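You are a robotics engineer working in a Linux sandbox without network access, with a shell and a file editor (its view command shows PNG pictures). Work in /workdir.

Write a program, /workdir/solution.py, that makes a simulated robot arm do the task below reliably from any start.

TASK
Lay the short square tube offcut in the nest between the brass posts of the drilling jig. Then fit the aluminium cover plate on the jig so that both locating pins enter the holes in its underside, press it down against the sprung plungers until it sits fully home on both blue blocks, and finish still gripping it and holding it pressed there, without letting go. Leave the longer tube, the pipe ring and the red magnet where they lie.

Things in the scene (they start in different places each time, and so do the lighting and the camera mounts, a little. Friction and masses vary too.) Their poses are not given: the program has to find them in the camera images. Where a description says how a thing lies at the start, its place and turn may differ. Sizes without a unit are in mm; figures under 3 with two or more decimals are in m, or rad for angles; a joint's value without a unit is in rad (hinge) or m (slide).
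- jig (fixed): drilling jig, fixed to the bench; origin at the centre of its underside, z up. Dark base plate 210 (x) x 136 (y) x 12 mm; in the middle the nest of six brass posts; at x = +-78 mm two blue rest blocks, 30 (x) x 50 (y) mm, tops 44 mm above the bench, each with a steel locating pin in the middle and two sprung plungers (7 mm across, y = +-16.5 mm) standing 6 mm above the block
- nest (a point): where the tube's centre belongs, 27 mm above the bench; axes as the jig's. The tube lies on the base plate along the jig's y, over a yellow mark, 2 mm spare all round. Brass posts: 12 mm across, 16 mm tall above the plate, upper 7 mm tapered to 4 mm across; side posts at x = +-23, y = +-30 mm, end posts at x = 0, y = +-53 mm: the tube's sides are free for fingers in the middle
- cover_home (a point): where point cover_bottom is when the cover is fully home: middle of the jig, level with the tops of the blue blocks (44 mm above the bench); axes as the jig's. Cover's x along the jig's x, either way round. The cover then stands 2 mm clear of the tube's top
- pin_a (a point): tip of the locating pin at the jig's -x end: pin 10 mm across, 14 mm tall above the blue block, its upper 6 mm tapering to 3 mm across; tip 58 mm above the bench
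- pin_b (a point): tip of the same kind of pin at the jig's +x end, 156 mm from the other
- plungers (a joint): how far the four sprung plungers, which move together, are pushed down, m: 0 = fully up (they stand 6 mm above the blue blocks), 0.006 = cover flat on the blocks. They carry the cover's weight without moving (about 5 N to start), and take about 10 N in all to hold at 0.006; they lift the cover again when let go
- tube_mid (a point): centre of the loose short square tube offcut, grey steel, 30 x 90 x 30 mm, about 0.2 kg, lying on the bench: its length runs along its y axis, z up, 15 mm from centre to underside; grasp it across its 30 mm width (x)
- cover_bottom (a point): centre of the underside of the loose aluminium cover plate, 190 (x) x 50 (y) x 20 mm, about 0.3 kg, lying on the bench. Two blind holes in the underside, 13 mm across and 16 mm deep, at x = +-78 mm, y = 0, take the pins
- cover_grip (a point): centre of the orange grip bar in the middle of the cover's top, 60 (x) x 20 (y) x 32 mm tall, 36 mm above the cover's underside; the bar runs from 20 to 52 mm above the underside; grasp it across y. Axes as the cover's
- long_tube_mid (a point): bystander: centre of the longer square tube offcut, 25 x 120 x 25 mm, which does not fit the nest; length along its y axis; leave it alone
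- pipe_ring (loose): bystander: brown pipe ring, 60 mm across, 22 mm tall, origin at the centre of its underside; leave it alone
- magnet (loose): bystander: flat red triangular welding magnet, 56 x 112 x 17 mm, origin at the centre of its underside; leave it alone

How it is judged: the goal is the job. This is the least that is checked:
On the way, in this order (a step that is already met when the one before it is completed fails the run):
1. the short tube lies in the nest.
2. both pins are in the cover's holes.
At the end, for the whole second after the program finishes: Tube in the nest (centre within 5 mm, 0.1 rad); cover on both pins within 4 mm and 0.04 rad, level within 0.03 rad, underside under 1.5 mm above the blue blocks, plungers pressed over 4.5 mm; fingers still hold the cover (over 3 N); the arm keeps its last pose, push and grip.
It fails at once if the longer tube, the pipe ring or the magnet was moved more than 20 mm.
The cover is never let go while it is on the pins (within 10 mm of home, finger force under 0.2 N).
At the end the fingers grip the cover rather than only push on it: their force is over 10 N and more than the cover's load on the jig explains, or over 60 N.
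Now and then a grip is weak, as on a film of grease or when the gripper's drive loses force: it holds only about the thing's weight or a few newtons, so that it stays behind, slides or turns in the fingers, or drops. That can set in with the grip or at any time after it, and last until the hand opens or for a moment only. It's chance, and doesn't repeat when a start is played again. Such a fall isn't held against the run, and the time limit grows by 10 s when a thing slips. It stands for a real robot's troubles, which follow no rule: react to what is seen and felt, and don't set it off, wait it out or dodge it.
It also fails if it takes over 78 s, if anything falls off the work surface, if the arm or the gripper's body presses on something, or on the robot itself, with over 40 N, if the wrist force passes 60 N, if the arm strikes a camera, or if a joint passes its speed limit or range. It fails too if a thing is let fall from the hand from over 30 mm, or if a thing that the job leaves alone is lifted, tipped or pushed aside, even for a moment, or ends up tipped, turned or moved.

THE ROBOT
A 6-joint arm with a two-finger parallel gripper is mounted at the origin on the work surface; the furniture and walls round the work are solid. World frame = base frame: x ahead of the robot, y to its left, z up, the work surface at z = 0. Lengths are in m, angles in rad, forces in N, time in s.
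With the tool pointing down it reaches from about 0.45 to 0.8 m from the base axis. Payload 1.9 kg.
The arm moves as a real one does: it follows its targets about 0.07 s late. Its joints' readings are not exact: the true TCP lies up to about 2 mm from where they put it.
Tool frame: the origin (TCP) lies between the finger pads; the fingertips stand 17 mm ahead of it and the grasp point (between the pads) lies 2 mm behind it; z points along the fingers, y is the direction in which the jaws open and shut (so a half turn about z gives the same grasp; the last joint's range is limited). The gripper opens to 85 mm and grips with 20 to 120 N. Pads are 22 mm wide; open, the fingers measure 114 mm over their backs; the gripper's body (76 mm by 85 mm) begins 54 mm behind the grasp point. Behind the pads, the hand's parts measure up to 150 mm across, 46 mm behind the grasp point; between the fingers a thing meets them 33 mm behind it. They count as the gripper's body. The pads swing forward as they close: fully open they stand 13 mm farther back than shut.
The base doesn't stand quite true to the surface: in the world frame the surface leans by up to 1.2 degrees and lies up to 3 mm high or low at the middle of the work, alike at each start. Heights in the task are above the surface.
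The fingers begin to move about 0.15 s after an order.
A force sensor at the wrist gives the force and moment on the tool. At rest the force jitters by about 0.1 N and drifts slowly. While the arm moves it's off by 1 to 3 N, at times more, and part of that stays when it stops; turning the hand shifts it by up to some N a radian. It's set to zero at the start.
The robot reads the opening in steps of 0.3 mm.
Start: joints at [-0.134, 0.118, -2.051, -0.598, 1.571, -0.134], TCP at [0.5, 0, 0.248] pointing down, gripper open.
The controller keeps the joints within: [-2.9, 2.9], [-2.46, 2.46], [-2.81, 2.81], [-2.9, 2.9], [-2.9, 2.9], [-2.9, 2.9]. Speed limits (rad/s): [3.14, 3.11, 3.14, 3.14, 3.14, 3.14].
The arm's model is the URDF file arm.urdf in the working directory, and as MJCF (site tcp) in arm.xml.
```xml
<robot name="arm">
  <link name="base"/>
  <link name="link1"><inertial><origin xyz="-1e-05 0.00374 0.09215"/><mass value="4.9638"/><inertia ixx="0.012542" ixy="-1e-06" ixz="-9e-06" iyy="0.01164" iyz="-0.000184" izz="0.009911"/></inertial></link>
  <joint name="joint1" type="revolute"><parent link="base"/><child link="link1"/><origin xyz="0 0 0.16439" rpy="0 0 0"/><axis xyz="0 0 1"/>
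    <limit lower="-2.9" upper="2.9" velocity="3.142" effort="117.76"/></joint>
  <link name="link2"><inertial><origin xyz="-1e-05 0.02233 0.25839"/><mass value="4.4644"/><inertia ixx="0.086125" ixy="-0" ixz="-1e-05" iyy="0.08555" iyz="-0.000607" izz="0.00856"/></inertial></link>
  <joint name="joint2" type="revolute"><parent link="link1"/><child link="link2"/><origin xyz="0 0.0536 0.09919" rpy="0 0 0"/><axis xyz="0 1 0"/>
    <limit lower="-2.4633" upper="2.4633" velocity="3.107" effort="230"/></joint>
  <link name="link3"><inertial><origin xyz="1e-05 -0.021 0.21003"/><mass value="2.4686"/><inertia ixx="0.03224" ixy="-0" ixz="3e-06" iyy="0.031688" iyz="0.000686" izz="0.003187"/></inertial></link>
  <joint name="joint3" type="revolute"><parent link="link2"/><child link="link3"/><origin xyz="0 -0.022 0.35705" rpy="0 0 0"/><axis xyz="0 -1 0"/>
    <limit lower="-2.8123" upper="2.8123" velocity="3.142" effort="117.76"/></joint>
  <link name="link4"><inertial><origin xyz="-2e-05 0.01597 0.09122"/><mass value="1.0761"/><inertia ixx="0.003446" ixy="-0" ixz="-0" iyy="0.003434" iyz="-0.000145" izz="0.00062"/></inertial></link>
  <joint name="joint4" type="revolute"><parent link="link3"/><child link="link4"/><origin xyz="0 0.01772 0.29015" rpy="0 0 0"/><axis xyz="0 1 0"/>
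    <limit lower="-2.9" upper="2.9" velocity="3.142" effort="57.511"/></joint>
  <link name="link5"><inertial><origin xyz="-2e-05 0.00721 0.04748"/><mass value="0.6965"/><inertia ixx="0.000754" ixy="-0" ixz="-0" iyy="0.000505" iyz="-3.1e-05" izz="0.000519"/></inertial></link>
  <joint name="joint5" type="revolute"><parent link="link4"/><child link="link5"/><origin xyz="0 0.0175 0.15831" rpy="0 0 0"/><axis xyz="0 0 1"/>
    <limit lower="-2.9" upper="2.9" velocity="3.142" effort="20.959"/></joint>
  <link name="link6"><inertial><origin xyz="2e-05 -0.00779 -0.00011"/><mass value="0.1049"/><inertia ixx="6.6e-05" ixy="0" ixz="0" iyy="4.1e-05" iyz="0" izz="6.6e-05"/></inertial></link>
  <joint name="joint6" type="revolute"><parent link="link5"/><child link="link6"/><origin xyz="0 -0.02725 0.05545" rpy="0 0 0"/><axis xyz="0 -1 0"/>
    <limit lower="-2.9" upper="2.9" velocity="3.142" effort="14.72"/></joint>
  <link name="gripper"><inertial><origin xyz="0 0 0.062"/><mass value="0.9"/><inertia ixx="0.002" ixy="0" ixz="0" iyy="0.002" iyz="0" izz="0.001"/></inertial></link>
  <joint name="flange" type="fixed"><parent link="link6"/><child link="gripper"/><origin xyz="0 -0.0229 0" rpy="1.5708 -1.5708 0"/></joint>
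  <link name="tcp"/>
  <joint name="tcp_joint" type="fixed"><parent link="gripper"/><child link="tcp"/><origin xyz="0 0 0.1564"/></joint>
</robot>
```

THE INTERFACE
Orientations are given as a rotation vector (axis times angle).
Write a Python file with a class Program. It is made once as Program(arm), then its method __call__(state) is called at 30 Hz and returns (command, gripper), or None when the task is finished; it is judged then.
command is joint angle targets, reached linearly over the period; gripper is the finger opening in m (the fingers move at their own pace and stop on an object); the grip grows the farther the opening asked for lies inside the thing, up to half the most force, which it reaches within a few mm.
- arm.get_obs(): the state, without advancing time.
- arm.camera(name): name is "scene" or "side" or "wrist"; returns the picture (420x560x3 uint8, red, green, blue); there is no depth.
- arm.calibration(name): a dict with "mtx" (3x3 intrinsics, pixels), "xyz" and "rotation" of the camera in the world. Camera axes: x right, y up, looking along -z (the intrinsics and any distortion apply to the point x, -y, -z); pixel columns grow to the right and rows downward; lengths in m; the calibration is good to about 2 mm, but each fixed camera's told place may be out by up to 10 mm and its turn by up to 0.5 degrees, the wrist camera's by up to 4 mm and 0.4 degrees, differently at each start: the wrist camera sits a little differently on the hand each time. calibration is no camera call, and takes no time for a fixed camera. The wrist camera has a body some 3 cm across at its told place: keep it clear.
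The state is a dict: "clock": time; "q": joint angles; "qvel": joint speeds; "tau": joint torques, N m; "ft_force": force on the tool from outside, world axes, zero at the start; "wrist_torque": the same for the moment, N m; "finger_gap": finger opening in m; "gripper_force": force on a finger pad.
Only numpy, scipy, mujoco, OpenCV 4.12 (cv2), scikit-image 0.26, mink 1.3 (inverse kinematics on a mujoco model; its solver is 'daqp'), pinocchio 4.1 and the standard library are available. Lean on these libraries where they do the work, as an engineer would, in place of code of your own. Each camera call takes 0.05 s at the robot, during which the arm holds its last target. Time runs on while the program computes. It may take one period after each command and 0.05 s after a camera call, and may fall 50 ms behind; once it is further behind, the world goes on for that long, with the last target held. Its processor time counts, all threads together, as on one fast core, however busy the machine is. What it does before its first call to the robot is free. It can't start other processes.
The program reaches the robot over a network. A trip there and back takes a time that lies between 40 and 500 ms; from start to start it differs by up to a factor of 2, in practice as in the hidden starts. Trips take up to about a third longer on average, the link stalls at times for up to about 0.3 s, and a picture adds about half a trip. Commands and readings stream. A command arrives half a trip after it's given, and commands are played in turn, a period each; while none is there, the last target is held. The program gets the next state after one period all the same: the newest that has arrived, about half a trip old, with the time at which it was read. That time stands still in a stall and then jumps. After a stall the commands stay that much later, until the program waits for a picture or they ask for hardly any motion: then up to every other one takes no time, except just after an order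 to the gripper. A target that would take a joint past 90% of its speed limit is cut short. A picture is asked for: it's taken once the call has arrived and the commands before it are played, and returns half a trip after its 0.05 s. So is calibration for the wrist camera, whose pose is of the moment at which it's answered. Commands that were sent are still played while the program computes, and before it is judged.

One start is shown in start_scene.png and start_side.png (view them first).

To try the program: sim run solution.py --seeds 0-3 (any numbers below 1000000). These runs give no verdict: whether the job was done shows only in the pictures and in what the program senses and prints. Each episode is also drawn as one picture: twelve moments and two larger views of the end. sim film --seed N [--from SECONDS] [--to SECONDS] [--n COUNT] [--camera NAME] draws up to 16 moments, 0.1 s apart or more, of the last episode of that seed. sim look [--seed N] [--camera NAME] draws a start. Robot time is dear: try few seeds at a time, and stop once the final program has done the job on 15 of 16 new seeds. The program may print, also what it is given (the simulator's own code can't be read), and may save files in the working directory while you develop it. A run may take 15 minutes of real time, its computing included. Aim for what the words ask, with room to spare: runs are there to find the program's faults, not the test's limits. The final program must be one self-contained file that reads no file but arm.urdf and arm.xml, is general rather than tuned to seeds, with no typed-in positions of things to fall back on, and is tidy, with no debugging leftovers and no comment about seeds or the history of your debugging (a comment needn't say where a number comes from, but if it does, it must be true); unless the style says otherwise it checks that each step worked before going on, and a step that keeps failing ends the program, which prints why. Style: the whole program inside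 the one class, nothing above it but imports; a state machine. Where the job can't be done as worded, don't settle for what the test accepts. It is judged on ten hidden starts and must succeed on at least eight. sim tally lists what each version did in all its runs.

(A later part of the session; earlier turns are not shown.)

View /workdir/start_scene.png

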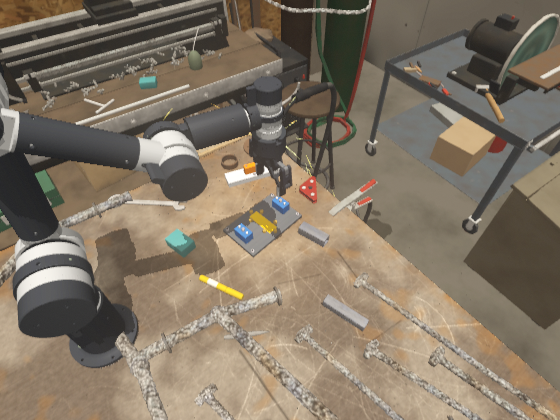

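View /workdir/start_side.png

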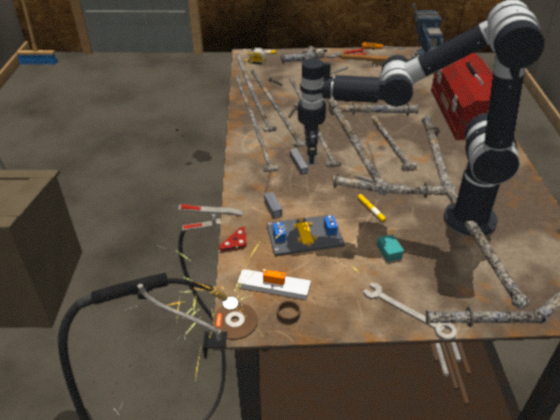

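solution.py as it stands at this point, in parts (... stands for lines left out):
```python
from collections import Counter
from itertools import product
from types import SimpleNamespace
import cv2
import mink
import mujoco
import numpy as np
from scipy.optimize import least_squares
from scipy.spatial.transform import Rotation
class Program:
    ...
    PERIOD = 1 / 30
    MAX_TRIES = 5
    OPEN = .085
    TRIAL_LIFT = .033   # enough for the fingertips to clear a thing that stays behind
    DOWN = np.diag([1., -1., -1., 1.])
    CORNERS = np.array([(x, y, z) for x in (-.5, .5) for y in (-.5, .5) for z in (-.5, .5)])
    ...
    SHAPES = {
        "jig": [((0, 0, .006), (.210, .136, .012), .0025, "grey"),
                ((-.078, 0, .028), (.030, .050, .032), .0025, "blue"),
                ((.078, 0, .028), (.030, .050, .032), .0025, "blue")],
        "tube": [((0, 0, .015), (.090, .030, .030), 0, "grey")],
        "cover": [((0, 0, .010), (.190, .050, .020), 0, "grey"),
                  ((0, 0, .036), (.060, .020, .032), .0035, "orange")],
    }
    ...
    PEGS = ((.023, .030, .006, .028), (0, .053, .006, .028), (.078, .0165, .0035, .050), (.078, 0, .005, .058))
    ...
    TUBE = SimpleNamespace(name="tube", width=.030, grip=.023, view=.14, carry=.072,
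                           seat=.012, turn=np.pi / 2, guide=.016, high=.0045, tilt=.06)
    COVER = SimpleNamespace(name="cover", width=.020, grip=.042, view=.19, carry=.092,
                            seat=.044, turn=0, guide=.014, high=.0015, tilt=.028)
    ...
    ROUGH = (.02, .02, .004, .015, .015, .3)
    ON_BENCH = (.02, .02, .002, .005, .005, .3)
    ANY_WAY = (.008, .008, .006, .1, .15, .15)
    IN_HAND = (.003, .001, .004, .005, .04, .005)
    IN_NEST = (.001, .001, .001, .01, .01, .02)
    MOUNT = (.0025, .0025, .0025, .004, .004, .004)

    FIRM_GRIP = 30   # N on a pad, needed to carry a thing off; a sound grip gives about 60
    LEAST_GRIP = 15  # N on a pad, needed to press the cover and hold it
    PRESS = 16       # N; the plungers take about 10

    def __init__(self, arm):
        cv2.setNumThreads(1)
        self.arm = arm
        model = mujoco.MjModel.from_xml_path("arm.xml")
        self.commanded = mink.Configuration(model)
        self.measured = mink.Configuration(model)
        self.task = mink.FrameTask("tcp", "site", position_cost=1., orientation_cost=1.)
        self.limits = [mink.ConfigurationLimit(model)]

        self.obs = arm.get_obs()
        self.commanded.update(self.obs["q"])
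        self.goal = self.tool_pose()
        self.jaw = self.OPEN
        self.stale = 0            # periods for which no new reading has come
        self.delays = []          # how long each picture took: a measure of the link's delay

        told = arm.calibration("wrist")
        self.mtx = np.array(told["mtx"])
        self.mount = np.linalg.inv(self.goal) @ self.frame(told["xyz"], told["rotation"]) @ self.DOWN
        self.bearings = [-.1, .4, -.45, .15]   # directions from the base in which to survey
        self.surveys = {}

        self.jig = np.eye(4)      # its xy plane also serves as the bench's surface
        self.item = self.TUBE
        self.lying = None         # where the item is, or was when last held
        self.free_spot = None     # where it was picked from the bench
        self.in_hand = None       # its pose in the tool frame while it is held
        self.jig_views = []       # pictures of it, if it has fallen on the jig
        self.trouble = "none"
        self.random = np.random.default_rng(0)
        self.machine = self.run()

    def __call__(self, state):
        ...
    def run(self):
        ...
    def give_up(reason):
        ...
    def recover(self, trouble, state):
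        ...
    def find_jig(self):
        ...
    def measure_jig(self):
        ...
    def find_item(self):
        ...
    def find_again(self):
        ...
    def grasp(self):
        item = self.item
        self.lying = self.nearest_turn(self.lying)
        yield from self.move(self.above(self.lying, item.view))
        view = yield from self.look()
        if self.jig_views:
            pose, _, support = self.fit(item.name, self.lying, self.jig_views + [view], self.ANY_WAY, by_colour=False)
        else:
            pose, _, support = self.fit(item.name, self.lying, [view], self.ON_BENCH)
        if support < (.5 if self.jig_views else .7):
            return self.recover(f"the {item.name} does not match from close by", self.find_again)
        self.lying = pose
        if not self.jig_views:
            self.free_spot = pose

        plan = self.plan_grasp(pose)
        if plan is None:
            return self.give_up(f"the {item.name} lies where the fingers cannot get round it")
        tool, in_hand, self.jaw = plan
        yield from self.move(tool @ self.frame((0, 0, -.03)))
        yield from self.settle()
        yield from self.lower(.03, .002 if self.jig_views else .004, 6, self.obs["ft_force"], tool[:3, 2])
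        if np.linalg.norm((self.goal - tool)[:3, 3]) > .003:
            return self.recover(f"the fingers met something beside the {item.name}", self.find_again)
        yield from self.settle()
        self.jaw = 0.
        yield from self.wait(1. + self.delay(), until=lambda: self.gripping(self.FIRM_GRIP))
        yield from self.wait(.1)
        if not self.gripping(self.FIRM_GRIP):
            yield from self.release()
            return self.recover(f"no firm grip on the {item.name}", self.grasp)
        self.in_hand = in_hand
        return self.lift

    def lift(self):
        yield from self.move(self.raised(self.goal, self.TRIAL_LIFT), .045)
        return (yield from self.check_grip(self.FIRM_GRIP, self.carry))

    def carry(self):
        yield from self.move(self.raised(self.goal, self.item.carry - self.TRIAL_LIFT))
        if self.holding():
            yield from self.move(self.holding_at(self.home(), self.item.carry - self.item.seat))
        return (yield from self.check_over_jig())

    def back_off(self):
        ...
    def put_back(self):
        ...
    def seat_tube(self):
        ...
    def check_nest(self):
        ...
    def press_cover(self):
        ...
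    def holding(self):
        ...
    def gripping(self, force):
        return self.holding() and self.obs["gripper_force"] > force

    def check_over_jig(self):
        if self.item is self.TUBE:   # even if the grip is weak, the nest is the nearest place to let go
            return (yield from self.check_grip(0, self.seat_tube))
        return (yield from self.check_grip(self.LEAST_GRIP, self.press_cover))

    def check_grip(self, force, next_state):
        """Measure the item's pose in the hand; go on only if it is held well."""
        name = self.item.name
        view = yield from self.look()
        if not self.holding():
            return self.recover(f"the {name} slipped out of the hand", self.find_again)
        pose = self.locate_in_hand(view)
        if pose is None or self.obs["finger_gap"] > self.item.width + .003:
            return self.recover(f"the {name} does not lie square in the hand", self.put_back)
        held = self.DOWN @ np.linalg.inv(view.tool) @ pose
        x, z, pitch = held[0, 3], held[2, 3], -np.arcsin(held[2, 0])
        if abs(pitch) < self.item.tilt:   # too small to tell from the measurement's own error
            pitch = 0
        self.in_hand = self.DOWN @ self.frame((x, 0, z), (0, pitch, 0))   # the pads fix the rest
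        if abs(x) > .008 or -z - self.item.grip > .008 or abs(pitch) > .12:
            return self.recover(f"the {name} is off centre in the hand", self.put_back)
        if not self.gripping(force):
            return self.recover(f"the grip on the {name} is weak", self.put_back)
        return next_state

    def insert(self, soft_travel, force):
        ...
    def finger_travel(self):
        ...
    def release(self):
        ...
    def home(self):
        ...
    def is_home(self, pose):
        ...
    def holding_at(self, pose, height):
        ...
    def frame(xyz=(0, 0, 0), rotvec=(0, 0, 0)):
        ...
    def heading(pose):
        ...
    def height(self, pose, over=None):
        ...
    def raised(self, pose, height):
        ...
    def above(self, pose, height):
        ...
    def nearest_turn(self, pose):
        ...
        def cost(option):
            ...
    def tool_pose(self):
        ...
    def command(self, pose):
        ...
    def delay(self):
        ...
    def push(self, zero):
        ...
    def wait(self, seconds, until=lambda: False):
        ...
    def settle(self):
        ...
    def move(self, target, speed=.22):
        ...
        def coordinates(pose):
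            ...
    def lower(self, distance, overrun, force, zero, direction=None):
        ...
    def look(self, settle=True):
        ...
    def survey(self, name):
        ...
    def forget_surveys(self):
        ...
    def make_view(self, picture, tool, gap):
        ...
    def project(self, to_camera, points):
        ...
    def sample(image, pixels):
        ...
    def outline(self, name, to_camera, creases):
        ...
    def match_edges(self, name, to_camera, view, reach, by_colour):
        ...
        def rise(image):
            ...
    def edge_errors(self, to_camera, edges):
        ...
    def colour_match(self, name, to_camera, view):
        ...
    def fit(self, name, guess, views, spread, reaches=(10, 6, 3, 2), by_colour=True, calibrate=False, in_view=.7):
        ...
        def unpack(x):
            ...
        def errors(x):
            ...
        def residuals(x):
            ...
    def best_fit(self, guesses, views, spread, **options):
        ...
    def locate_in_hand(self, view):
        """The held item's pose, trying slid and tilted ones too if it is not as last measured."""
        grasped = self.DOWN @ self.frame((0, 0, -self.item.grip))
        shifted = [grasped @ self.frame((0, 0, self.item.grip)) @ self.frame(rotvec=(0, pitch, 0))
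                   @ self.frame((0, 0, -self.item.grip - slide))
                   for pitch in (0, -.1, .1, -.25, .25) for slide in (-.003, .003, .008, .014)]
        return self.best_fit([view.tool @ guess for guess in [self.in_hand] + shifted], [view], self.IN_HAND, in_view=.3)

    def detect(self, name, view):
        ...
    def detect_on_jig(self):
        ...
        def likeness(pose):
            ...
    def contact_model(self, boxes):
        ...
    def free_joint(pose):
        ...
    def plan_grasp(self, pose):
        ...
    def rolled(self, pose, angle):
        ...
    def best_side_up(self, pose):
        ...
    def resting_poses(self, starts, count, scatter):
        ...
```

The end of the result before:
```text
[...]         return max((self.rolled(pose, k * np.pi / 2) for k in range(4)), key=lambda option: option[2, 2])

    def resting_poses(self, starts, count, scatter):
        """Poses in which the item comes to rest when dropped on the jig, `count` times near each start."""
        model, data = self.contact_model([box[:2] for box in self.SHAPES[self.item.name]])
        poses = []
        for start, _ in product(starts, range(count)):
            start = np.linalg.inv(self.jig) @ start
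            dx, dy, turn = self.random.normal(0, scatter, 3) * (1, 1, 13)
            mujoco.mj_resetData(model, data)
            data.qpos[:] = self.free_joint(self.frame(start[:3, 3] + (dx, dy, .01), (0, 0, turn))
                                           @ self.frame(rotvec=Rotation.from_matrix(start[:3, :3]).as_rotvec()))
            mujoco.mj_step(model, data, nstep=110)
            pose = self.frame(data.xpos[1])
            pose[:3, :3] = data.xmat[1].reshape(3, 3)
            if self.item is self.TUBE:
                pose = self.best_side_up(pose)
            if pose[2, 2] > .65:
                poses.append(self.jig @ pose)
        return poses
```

```bash
cd /workdir; python - <<'E'
s=open('solution.py').read()
def rep(a,b,n=1):
    global s
    assert s.count(a)==n,(a,s.count(a))
    s=s.replace(a,b)
rep('''        self.in_hand = in_hand
        return self.lift''','''        self.in_hand = in_hand
        self.carry_grip = .75 * self.obs["gripper_force"]
        return self.lift''')
rep("self.check_grip(self.FIRM_GRIP, self.carry)","self.check_grip(self.carry_grip, .004, self.carry)")
rep('''        if self.holding():
            yield from self.move(self.holding_at(self.home(), self.item.carry - self.item.seat))
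''','''        if not self.gripping(self.carry_grip):
            return self.recover(f"the grip on the {self.item.name} has weakened", self.put_back)
        yield from self.move(self.holding_at(self.home(), self.item.carry - self.item.seat))
''')
rep("check_grip(0, self.seat_tube)","check_grip(0, .012, self.seat_tube)")
rep("check_grip(self.LEAST_GRIP, self.press_cover)","check_grip(self.LEAST_GRIP, .012, self.press_cover)")
rep("def check_grip(self, force, next_state):","def check_grip(self, force, slide, next_state):")
rep('''in the hand; go on only if it is held well."""''','''in the hand; go on only if held with `force` and slid less than `slide`."""''')
rep('''        self.in_hand = self.DOWN @ self.frame((x, 0, z)''','''        slid = (self.DOWN @ self.in_hand)[2, 3] - z
        self.in_hand = self.DOWN @ self.frame((x, 0, z)''')
rep("or -z - self.item.grip > .008 or","or slid > slide or")
rep('is off centre in the hand','has slid or is off centre in the hand')
rep("        self.jig_views = []       #","        self.carry_grip = None    # pad force below which that grip counts as weakened\n        self.jig_views = []       #")
rep("needed to carry a thing off;","needed to lift a thing;")
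rep('''        return self.best_fit([view.tool @ guess for guess in [self.in_hand] + shifted], [view], self.IN_HAND, in_view=.3)''','''        guesses = [view.tool @ held for held in [self.in_hand] + shifted]
        return self.best_fit(guesses, [view], self.IN_HAND, in_view=.3)''')
open('solution.py','w').write(s)
E
sed -n 300,500p solution.py; sim run solution.py --seeds 100-105
```

```text
        self.in_hand = self.DOWN @ self.frame((x, 0, z), (0, pitch, 0))   # the pads fix the rest
        if abs(x) > .008 or slid > slide or abs(pitch) > .12:
            return self.recover(f"the {name} has slid or is off centre in the hand", self.put_back)
        if not self.gripping(force):
            return self.recover(f"the grip on the {name} is weak", self.put_back)
        return next_state

    def insert(self, soft_travel, force):
        """Lower the item into its place until it pushes with the given force; returns the free-hanging force."""
        hover, entry = self.item.carry - self.item.seat, self.item.guide + .004
        yield from self.move(self.holding_at(self.home(), hover))
        zero = self.obs["ft_force"]
        if not (yield from self.lower(hover - entry, .008, 8, zero)):
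            yield from self.lower(entry - .002 - soft_travel / 2, .003, force / 2 + 1, zero)
        yield from self.lower(self.finger_travel(), .0007, force, zero)
        yield from self.wait(self.delay() + .1)
        return zero

    def finger_travel(self):
        """How far down the hand may yet go at the jig, allowing for the pads to slide on the item."""
        return self.height(self.goal, self.home()) - self.item.grip + (.004 if self.item is self.TUBE else .011)

    def release(self):
        self.in_hand = None
        self.jaw = max(self.item.width, self.obs["finger_gap"]) + .012
        yield from self.wait(1. + self.delay(), until=lambda: self.obs["finger_gap"] > self.jaw - .003)

    def home(self):
        return self.nearest_turn(self.jig @ self.frame((0, 0, self.item.seat), (0, 0, self.item.turn)))

    def is_home(self, pose):
        error = np.linalg.inv(self.home()) @ pose
        return (np.hypot(*error[:2, 3]) < .0045 and error[2, 3] < self.item.high
                and abs(error[1, 0]) < .09 and abs(error[2, 0]) < self.item.tilt)

    def holding_at(self, pose, height):
        """The tool pose that holds the item at a height above the given pose."""
        return self.raised(pose, height) @ np.linalg.inv(self.in_hand)

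    # ---------------------------------------------------------------- geometry

    @staticmethod
    def frame(xyz=(0, 0, 0), rotvec=(0, 0, 0)):
        pose = np.eye(4)
        pose[:3, :3] = cv2.Rodrigues(np.array(rotvec, float))[0]
        pose[:3, 3] = xyz
        return pose

    @staticmethod
    def heading(pose):
        return np.arctan2(pose[1, 0], pose[0, 0])

    def height(self, pose, over=None):
        return (np.linalg.inv(self.jig if over is None else over) @ pose)[2, 3]

    def raised(self, pose, height):
        return self.frame(self.jig[:3, 2] * height) @ pose

    def above(self, pose, height):
        """The upright tool pose at a height above the given pose, turned as it is."""
        local = np.linalg.inv(self.jig) @ pose
        return self.jig @ self.frame(local[:3, 3] + (0, 0, height), (0, 0, self.heading(local))) @ self.DOWN

    def nearest_turn(self, pose):
        """The pose or its half turn, whichever the wrist reaches sooner within its range."""
        def cost(option):
            wrist = self.heading(option) - np.arctan2(option[1, 3], option[0, 3])
            return abs(self.heading(option) - self.heading(self.goal)) + 10 * (abs(wrist) > 2.2)
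        return min((pose, pose @ self.frame(rotvec=(0, 0, np.pi))), key=cost)

    def tool_pose(self):
        self.measured.update(self.obs["q"])
        return self.measured.get_transform_frame_to_world("tcp", "site").as_matrix()

    # ---------------------------------------------------------------- motion

    def command(self, pose):
        self.goal = pose
        self.task.set_target(mink.SE3.from_matrix(pose))
        for _ in range(2):
            step = mink.solve_ik(self.commanded, [self.task], 1., "daqp", damping=1e-6, limits=self.limits)
            self.commanded.integrate_inplace(step, 1.)
        return self.commanded.q, self.jaw

    def delay(self):
        return max(.2, np.median(self.delays))

    def push(self, zero):
        return (self.obs["ft_force"] - zero) @ self.jig[:3, 2]

    def wait(self, seconds, until=lambda: False):
        for _ in range(round(seconds / self.PERIOD)):
            yield self.command(self.goal)
            if until():
                return

    def settle(self):
        yield from self.wait(1.5, until=lambda: abs(self.obs["q"] - self.commanded.q).max() < .002
                             and abs(self.obs["qvel"]).max() < .012)

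    def move(self, target, speed=.22):
        """Minimum-jerk move, in cylindrical coordinates so that the hand keeps its distance from the base."""
        def coordinates(pose):
            angles = Rotation.from_matrix((pose @ self.DOWN)[:3, :3]).as_euler("ZYX")
            return np.r_[np.hypot(*pose[:2, 3]), np.arctan2(pose[1, 3], pose[0, 3]), pose[2, 3], angles]

        start = coordinates(self.goal)
        change = coordinates(target) - start
        distance = np.linalg.norm((target - self.goal)[:3, 3])
        turn = abs(change[3:] - (change[1], 0, 0)).max()
        seconds = max(distance / speed, np.sqrt(distance / .15), turn / 1.1, np.sqrt(turn / 1.5))
        for u in np.linspace(0, 1, int(seconds / self.PERIOD) + 2)[1:]:
            radius, bearing, z, *angles = start + change * u ** 3 * (10 - 15 * u + 6 * u * u)
            yield self.command(self.frame((radius * np.cos(bearing), radius * np.sin(bearing), z),
                                          Rotation.from_euler("ZYX", angles).as_rotvec()) @ self.DOWN)

    def lower(self, distance, overrun, force, zero, direction=None):
        """Go down, giving way to side forces; returns True if the force limit or a lost item ended the move.

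        The speed is such that the hand goes about `overrun` further before it can react.
        """
        direction = -self.jig[:3, 2] if direction is None else direction
        while distance > 1e-6:
            felt = self.obs["ft_force"] - zero
            if -felt @ direction > force or self.in_hand is not None and not self.holding():
                return True
            shift = np.zeros(3)
            if self.stale < 2:
                share = self.PERIOD / self.delay()
                step = min(distance, overrun * share)
                side = felt - (felt @ direction) * direction
                shift = step * direction + 6e-5 * share * side * (1 - 4 / max(4, np.linalg.norm(side)))
                distance -= step
            yield self.command(self.frame(shift) @ self.goal)
        return False

    # ---------------------------------------------------------------- pictures

    def look(self, settle=True):
        if settle:
            yield from self.settle()
        asked = self.obs["clock"]
        picture = self.arm.camera("wrist")
        self.obs = self.arm.get_obs()
        self.delays.append(self.obs["clock"] - asked)
        return self.make_view(picture, self.tool_pose(), self.obs["finger_gap"])

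    def survey(self, name):
        """Search the bench within reach from high up, reusing earlier pictures."""
        for bearing in self.bearings:
            if bearing not in self.surveys:
                yield from self.move(self.frame(rotvec=(0, 0, bearing)) @ self.frame((.61, 0, .36)) @ self.DOWN)
                self.surveys[bearing] = yield from self.look()
            pose = self.detect(name, self.surveys[bearing])
            if pose is not None:
                return pose
        return None

    def forget_surveys(self):
        self.surveys = {}
        self.bearings.append(self.bearings.pop(0))

    def make_view(self, picture, tool, gap):
        """`warmth`, log(red / blue), tells things from the brown bench in light and shadow alike;
        `clear` marks the pixels that the fingers do not hide."""
        rgb = picture.astype(np.float32) + 4
        warmth = np.log(rgb[..., 0] / rgb[..., 2])
        clear = np.zeros(warmth.shape, np.uint8)
        clear[2:-2, 2:-2] = 1
        back = .013 * (gap / self.OPEN) ** 2
        for side in (-1, 1):
            for centre, size in (((0, side * (gap / 2 + .005), -.003 - back), (.026, .016, .042)),
                                 ((0, side * (gap / 2 + .018), -.040 - back), (.036, .040, .036))):
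                hull = self.project(np.linalg.inv(self.mount), centre + self.CORNERS * size)
                cv2.fillConvexPoly(clear, cv2.convexHull(hull.astype(np.int32)), 0)
        tint = warmth - np.float32(np.percentile(warmth[clear > 0], 75))
        colours = {"grey": (-tint - .1) / .12, "blue": (-tint - .6) / .2, "orange": (tint - .4) / .2}
        return SimpleNamespace(rgb=rgb, warmth=warmth, light=np.log(rgb[..., 1]), tool=tool,
                               colours={name: np.clip(image, 0, 1) for name, image in colours.items()},
                               clear=clear.astype(np.float32))

    def project(self, to_camera, points):
        p = (points @ to_camera[:3, :3].T + to_camera[:3, 3]) @ self.mtx.T
        return p[..., :2] / p[..., 2:]

    @staticmethod
    def sample(image, pixels):
        return cv2.remap(image, pixels.astype(np.float32), None, cv2.INTER_LINEAR)

    # ---------------------------------------------------------------- model fitting

    def outline(self, name, to_camera, creases):
        """Points on the boxes' silhouettes (and on their sharp inner edges, if `creases`), with the outward
        normal in the picture and the sign of the step in warmth along it."""
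        eye = np.linalg.inv(to_camera)[:3, 3]
        rows = []
        for centre, size, radius, colour in self.SHAPES[name]:
            ray, half = eye - centre, np.array(size) / 2 - radius
            for along, i, j in ((0, 1, 2), (1, 2, 0), (2, 0, 1)):
                for si, sj in ((1, 1), (1, -1), (-1, 1), (-1, -1)):
                    di, dj = si * ray[i] - half[i], sj * ray[j] - half[j]   # positive: that face is seen
seed 100: ran (45.68 s, 1.17 s of it while the program computed)
  peaks (forces smoothed over 0.04 s; joint_speed as a share of its limit): {'wrist_N': 18.94, 'joint_speed': 0.7}
  printed:
    Done: cover seen [ 1.   0.8 -1.3] mm from home, pressed with 22 N, gripped with 64 N.
seed 101: ran (51.46 s, 0.67 s of it while the program computed)
  peaks (forces smoothed over 0.04 s; joint_speed as a share of its limit): {'wrist_N': 16.7, 'joint_speed': 0.7}
  printed:
    Done: cover seen [ 0.7 -0.4 -0.2] mm from home, pressed with 20 N, gripped with 64 N.
seed 102: ran (41.78 s, 0.66 s of it while the program computed)
  peaks (forces smoothed over 0.04 s; joint_speed as a share of its limit): {'wrist_N': 17.16, 'joint_speed': 0.7}
  printed:
    Done: cover seen [ 0.9  0.  -0.5] mm from home, pressed with 20 N, gripped with 63 N.
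seed 103: ran (53.18 s, 0.97 s of it while the program computed)
  peaks (forces smoothed over 0.04 s; joint_speed as a share of its limit): {'wrist_N': 18.81, 'joint_speed': 0.73}
  printed:
    Done: cover seen [ 0.9 -0.2 -0.2] mm from home, pressed with 22 N, gripped with 68 N.
seed 104: ran (51.34 s, 0.78 s of it while the program computed)
  peaks (forces smoothed over 0.04 s; joint_speed as a share of its limit): {'wrist_N': 17.55, 'joint_speed': 0.71}
  printed:
    Done: cover seen [ 0.8  0.3 -0.9] mm from home, pressed with 20 N, gripped with 63 N.
seed 105: ran (47.32 s, 0.78 s of it while the program computed)
  peaks (forces smoothed over 0.04 s; joint_speed as a share of its limit): {'wrist_N': 19.36, 'joint_speed': 0.81}
  printed:
    Done: cover seen [ 1.1  0.  -0.7] mm from home, pressed with 22 N, gripped with 64 N.
seed 100 drawn, picture: /workdir/pics/film_25_100.png
seed 101 drawn, picture: /workdir/pics/film_25_101.png
seed 102 drawn, picture: /workdir/pics/film_25_102.png
seed 103 drawn, picture: /workdir/pics/film_25_103.png
seed 104 drawn, picture: /workdir/pics/film_25_104.png
seed 105 drawn, picture: /workdir/pics/film_25_105.png
6 run
```

```bash
cd /workdir; sim run solution.py --seeds 106-115 | grep -v drawn; python -c "
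import cv2,numpy as np,glob
I=[]
for s in range(100,116):
    im=cv2.imread(sorted(glob.glob(f'pics/film_*_{s}.png'))[-1])[675:]
    t=np.hstack([cv2.resize(im[:,80:480],(200,225),interpolation=cv2.INTER_AREA),cv2.resize(im[170:350,800:1040],(300,225),interpolation=cv2.INTER_CUBIC)])
    t=np.clip(t*1.5,0,255).astype('uint8'); cv2.putText(t,str(s),(3,215),0,.6,(0,255,0),2); I.append(t)
cv2.imwrite('m.png',np.vstack([np.hstack(I[k:k+4]) for k in range(0,16,4)]))"
```

View /workdir/m.png

```text
seed 106: ran (46.88 s, 0.71 s of it while the program computed)
  peaks (forces smoothed over 0.04 s; joint_speed as a share of its limit): {'wrist_N': 23.49, 'joint_speed': 0.7}
  printed:
    Done: cover seen [ 1.  -0.1 -0. ] mm from home, pressed with 24 N, gripped with 64 N.
seed 107: ran (44.44 s, 0.68 s of it while the program computed)
  peaks (forces smoothed over 0.04 s; joint_speed as a share of its limit): {'wrist_N': 19.05, 'joint_speed': 0.71}
  printed:
    Done: cover seen [ 0.9 -0.1  0. ] mm from home, pressed with 22 N, gripped with 63 N.
seed 108: ran (49.83 s, 0.79 s of it while the program computed)
  peaks (forces smoothed over 0.04 s; joint_speed as a share of its limit): {'wrist_N': 17.01, 'joint_speed': 0.72}
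  printed:
    Done: cover seen [ 0.4 -0.  -0.5] mm from home, pressed with 20 N, gripped with 64 N.
seed 109: ran (42.7 s, 0.66 s of it while the program computed)
  peaks (forces smoothed over 0.04 s; joint_speed as a share of its limit): {'wrist_N': 18.0, 'joint_speed': 0.69}
  printed:
    Done: cover seen [ 1.1  0.9 -0.3] mm from home, pressed with 20 N, gripped with 64 N.
seed 110: ran (46.17 s, 0.63 s of it while the program computed)
  peaks (forces smoothed over 0.04 s; joint_speed as a share of its limit): {'wrist_N': 17.38, 'joint_speed': 0.7}
  printed:
    Done: cover seen [ 1.   0.1 -0.3] mm from home, pressed with 20 N, gripped with 67 N.
seed 111: ran (45.86 s, 1.32 s of it while the program computed)
  peaks (forces smoothed over 0.04 s; joint_speed as a share of its limit): {'wrist_N': 18.14, 'joint_speed': 0.72}
  printed:
    Done: cover seen [ 0.7 -0.3 -1.2] mm from home, pressed with 21 N, gripped with 64 N.
seed 112: ran (42.98 s, 0.67 s of it while the program computed)
  peaks (forces smoothed over 0.04 s; joint_speed as a share of its limit): {'wrist_N': 24.86, 'joint_speed': 0.71}
  printed:
    Done: cover seen [ 1.1  0.4 -0.4] mm from home, pressed with 26 N, gripped with 65 N.
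seed 113: ran (42.51 s, 0.7 s of it while the program computed)
  peaks (forces smoothed over 0.04 s; joint_speed as a share of its limit): {'wrist_N': 20.55, 'joint_speed': 0.71}
  printed:
    Done: cover seen [0.9 0.2 0. ] mm from home, pressed with 22 N, gripped with 64 N.
seed 114: ran (52.28 s, 0.66 s of it while the program computed)
  peaks (forces smoothed over 0.04 s; joint_speed as a share of its limit): {'wrist_N': 17.56, 'joint_speed': 0.71}
  printed:
    Done: cover seen [ 0.8 -0.4 -0.2] mm from home, pressed with 20 N, gripped with 63 N.
seed 115: ran (49.55 s, 0.57 s of it while the program computed)
  peaks (forces smoothed over 0.04 s; joint_speed as a share of its limit): {'wrist_N': 18.13, 'joint_speed': 0.72}
  printed:
    15.3 s: the tube slipped out of the hand; going to find_again
    Done: cover seen [ 1.   0.1 -0.3] mm from home, pressed with 21 N, gripped with 64 N.
10 run
```

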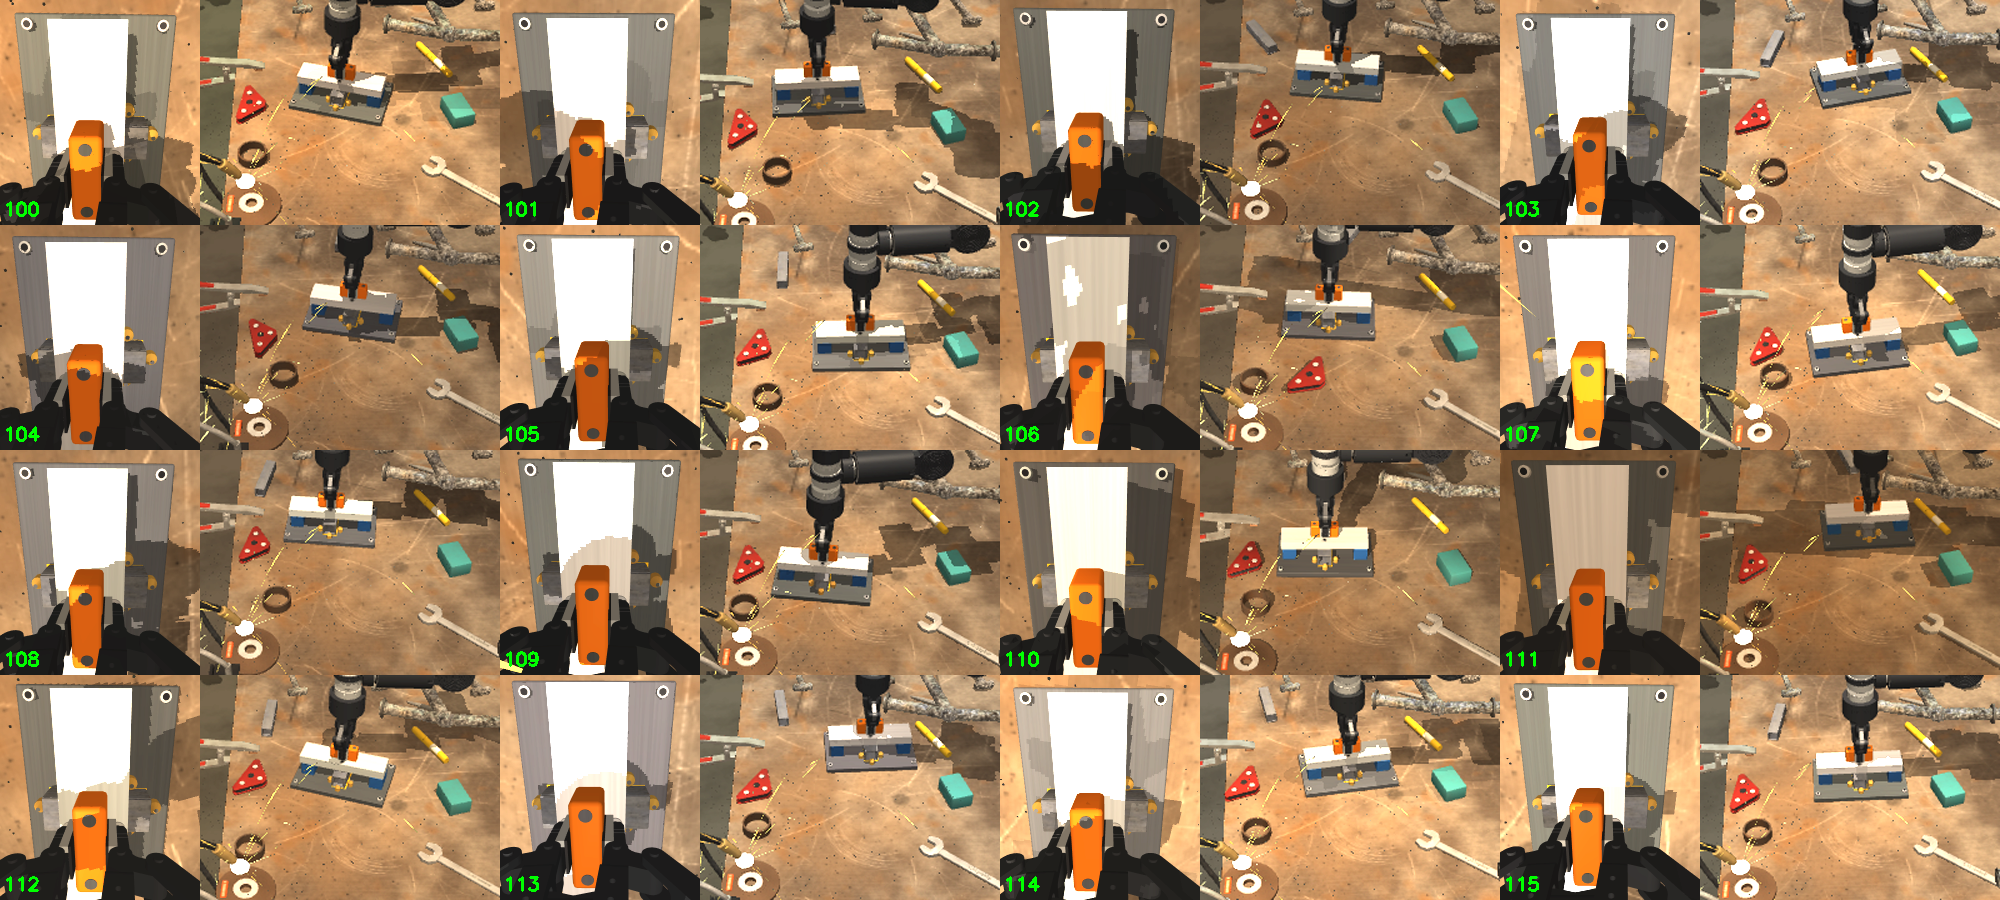

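```bash
cd /workdir; sim film --seed 115 --from 13 --to 19 --n 8 --camera wrist; cp $(ls -t pics/part_*_115.png | head -1) /tmp/slip.png; sim tally; mkdir -p /tmp/dev && mv d dev.py dev_tail.py inj?.py lg.py m*.png off.py probe?.py show.py t?.py vis.py /tmp/dev/; rm -rf __pycache__; ls; grep -n -i "seed\|debug" solution.py; awk 'length>120' solution.py | wc -l
```

View /tmp/slip.png

```text
picture: /workdir/pics/part_3_115.png
version 1, probe0.py: 1 runs, on seeds 0; peak wrist force 0 N, highest fall 0 mm, largest shift of a thing to be left alone 0 mm
version 2, probe1.py: 2 runs, on seeds 1-2; peak wrist force 2 N, highest fall 0 mm, largest shift of a thing to be left alone 0 mm
version 3, dev.py: 1 runs, on seeds 3; peak wrist force 18 N, highest fall 0 mm, largest shift of a thing to be left alone 0 mm
version 4, dev.py: 3 runs, on seeds 0-2; peak wrist force 20 N, highest fall 0 mm, largest shift of a thing to be left alone 0 mm
version 5, dev.py: 4 runs, on seeds 4-7; peak wrist force 62 N, highest fall 39 mm, largest shift of a thing to be left alone 0 mm
version 6, dev.py: 2 runs, on seeds 6-7; peak wrist force 18 N, highest fall 26 mm, largest shift of a thing to be left alone 0 mm
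version 7, dev.py: 2 runs, on seeds 8-9; peak wrist force 8 N, highest fall 27 mm, largest shift of a thing to be left alone 0 mm
version 8, dev.py: 1 runs, on seeds 10; peak wrist force 18 N, highest fall 0 mm, largest shift of a thing to be left alone 0 mm
version 9, dev.py: 1 runs, on seeds 11; peak wrist force 33 N, highest fall 57 mm, largest shift of a thing to be left alone 0 mm
version 10, dev.py: 1 runs, on seeds 7; peak wrist force 19 N, highest fall 32 mm, largest shift of a thing to be left alone 0 mm
version 11, dev.py: 1 runs, on seeds 12; peak wrist force 18 N, highest fall 0 mm, largest shift of a thing to be left alone 0 mm
version 12, solution.py as it stands: 16 runs, on seeds 100-115; peak wrist force 25 N, highest fall 0 mm, largest shift of a thing to be left alone 0 mm
arm.urdf
arm.xml
pics
solution.py
start_scene.png
start_side.png
0
```

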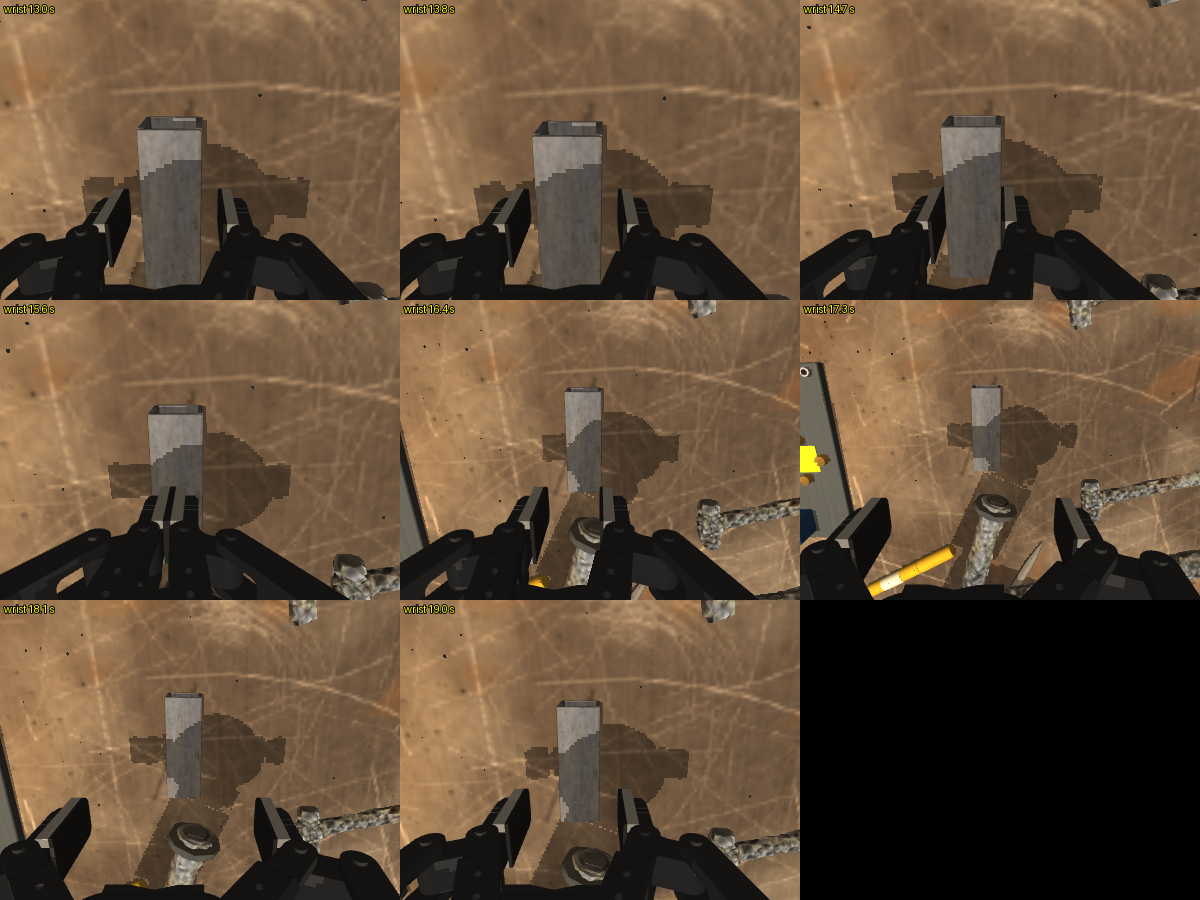

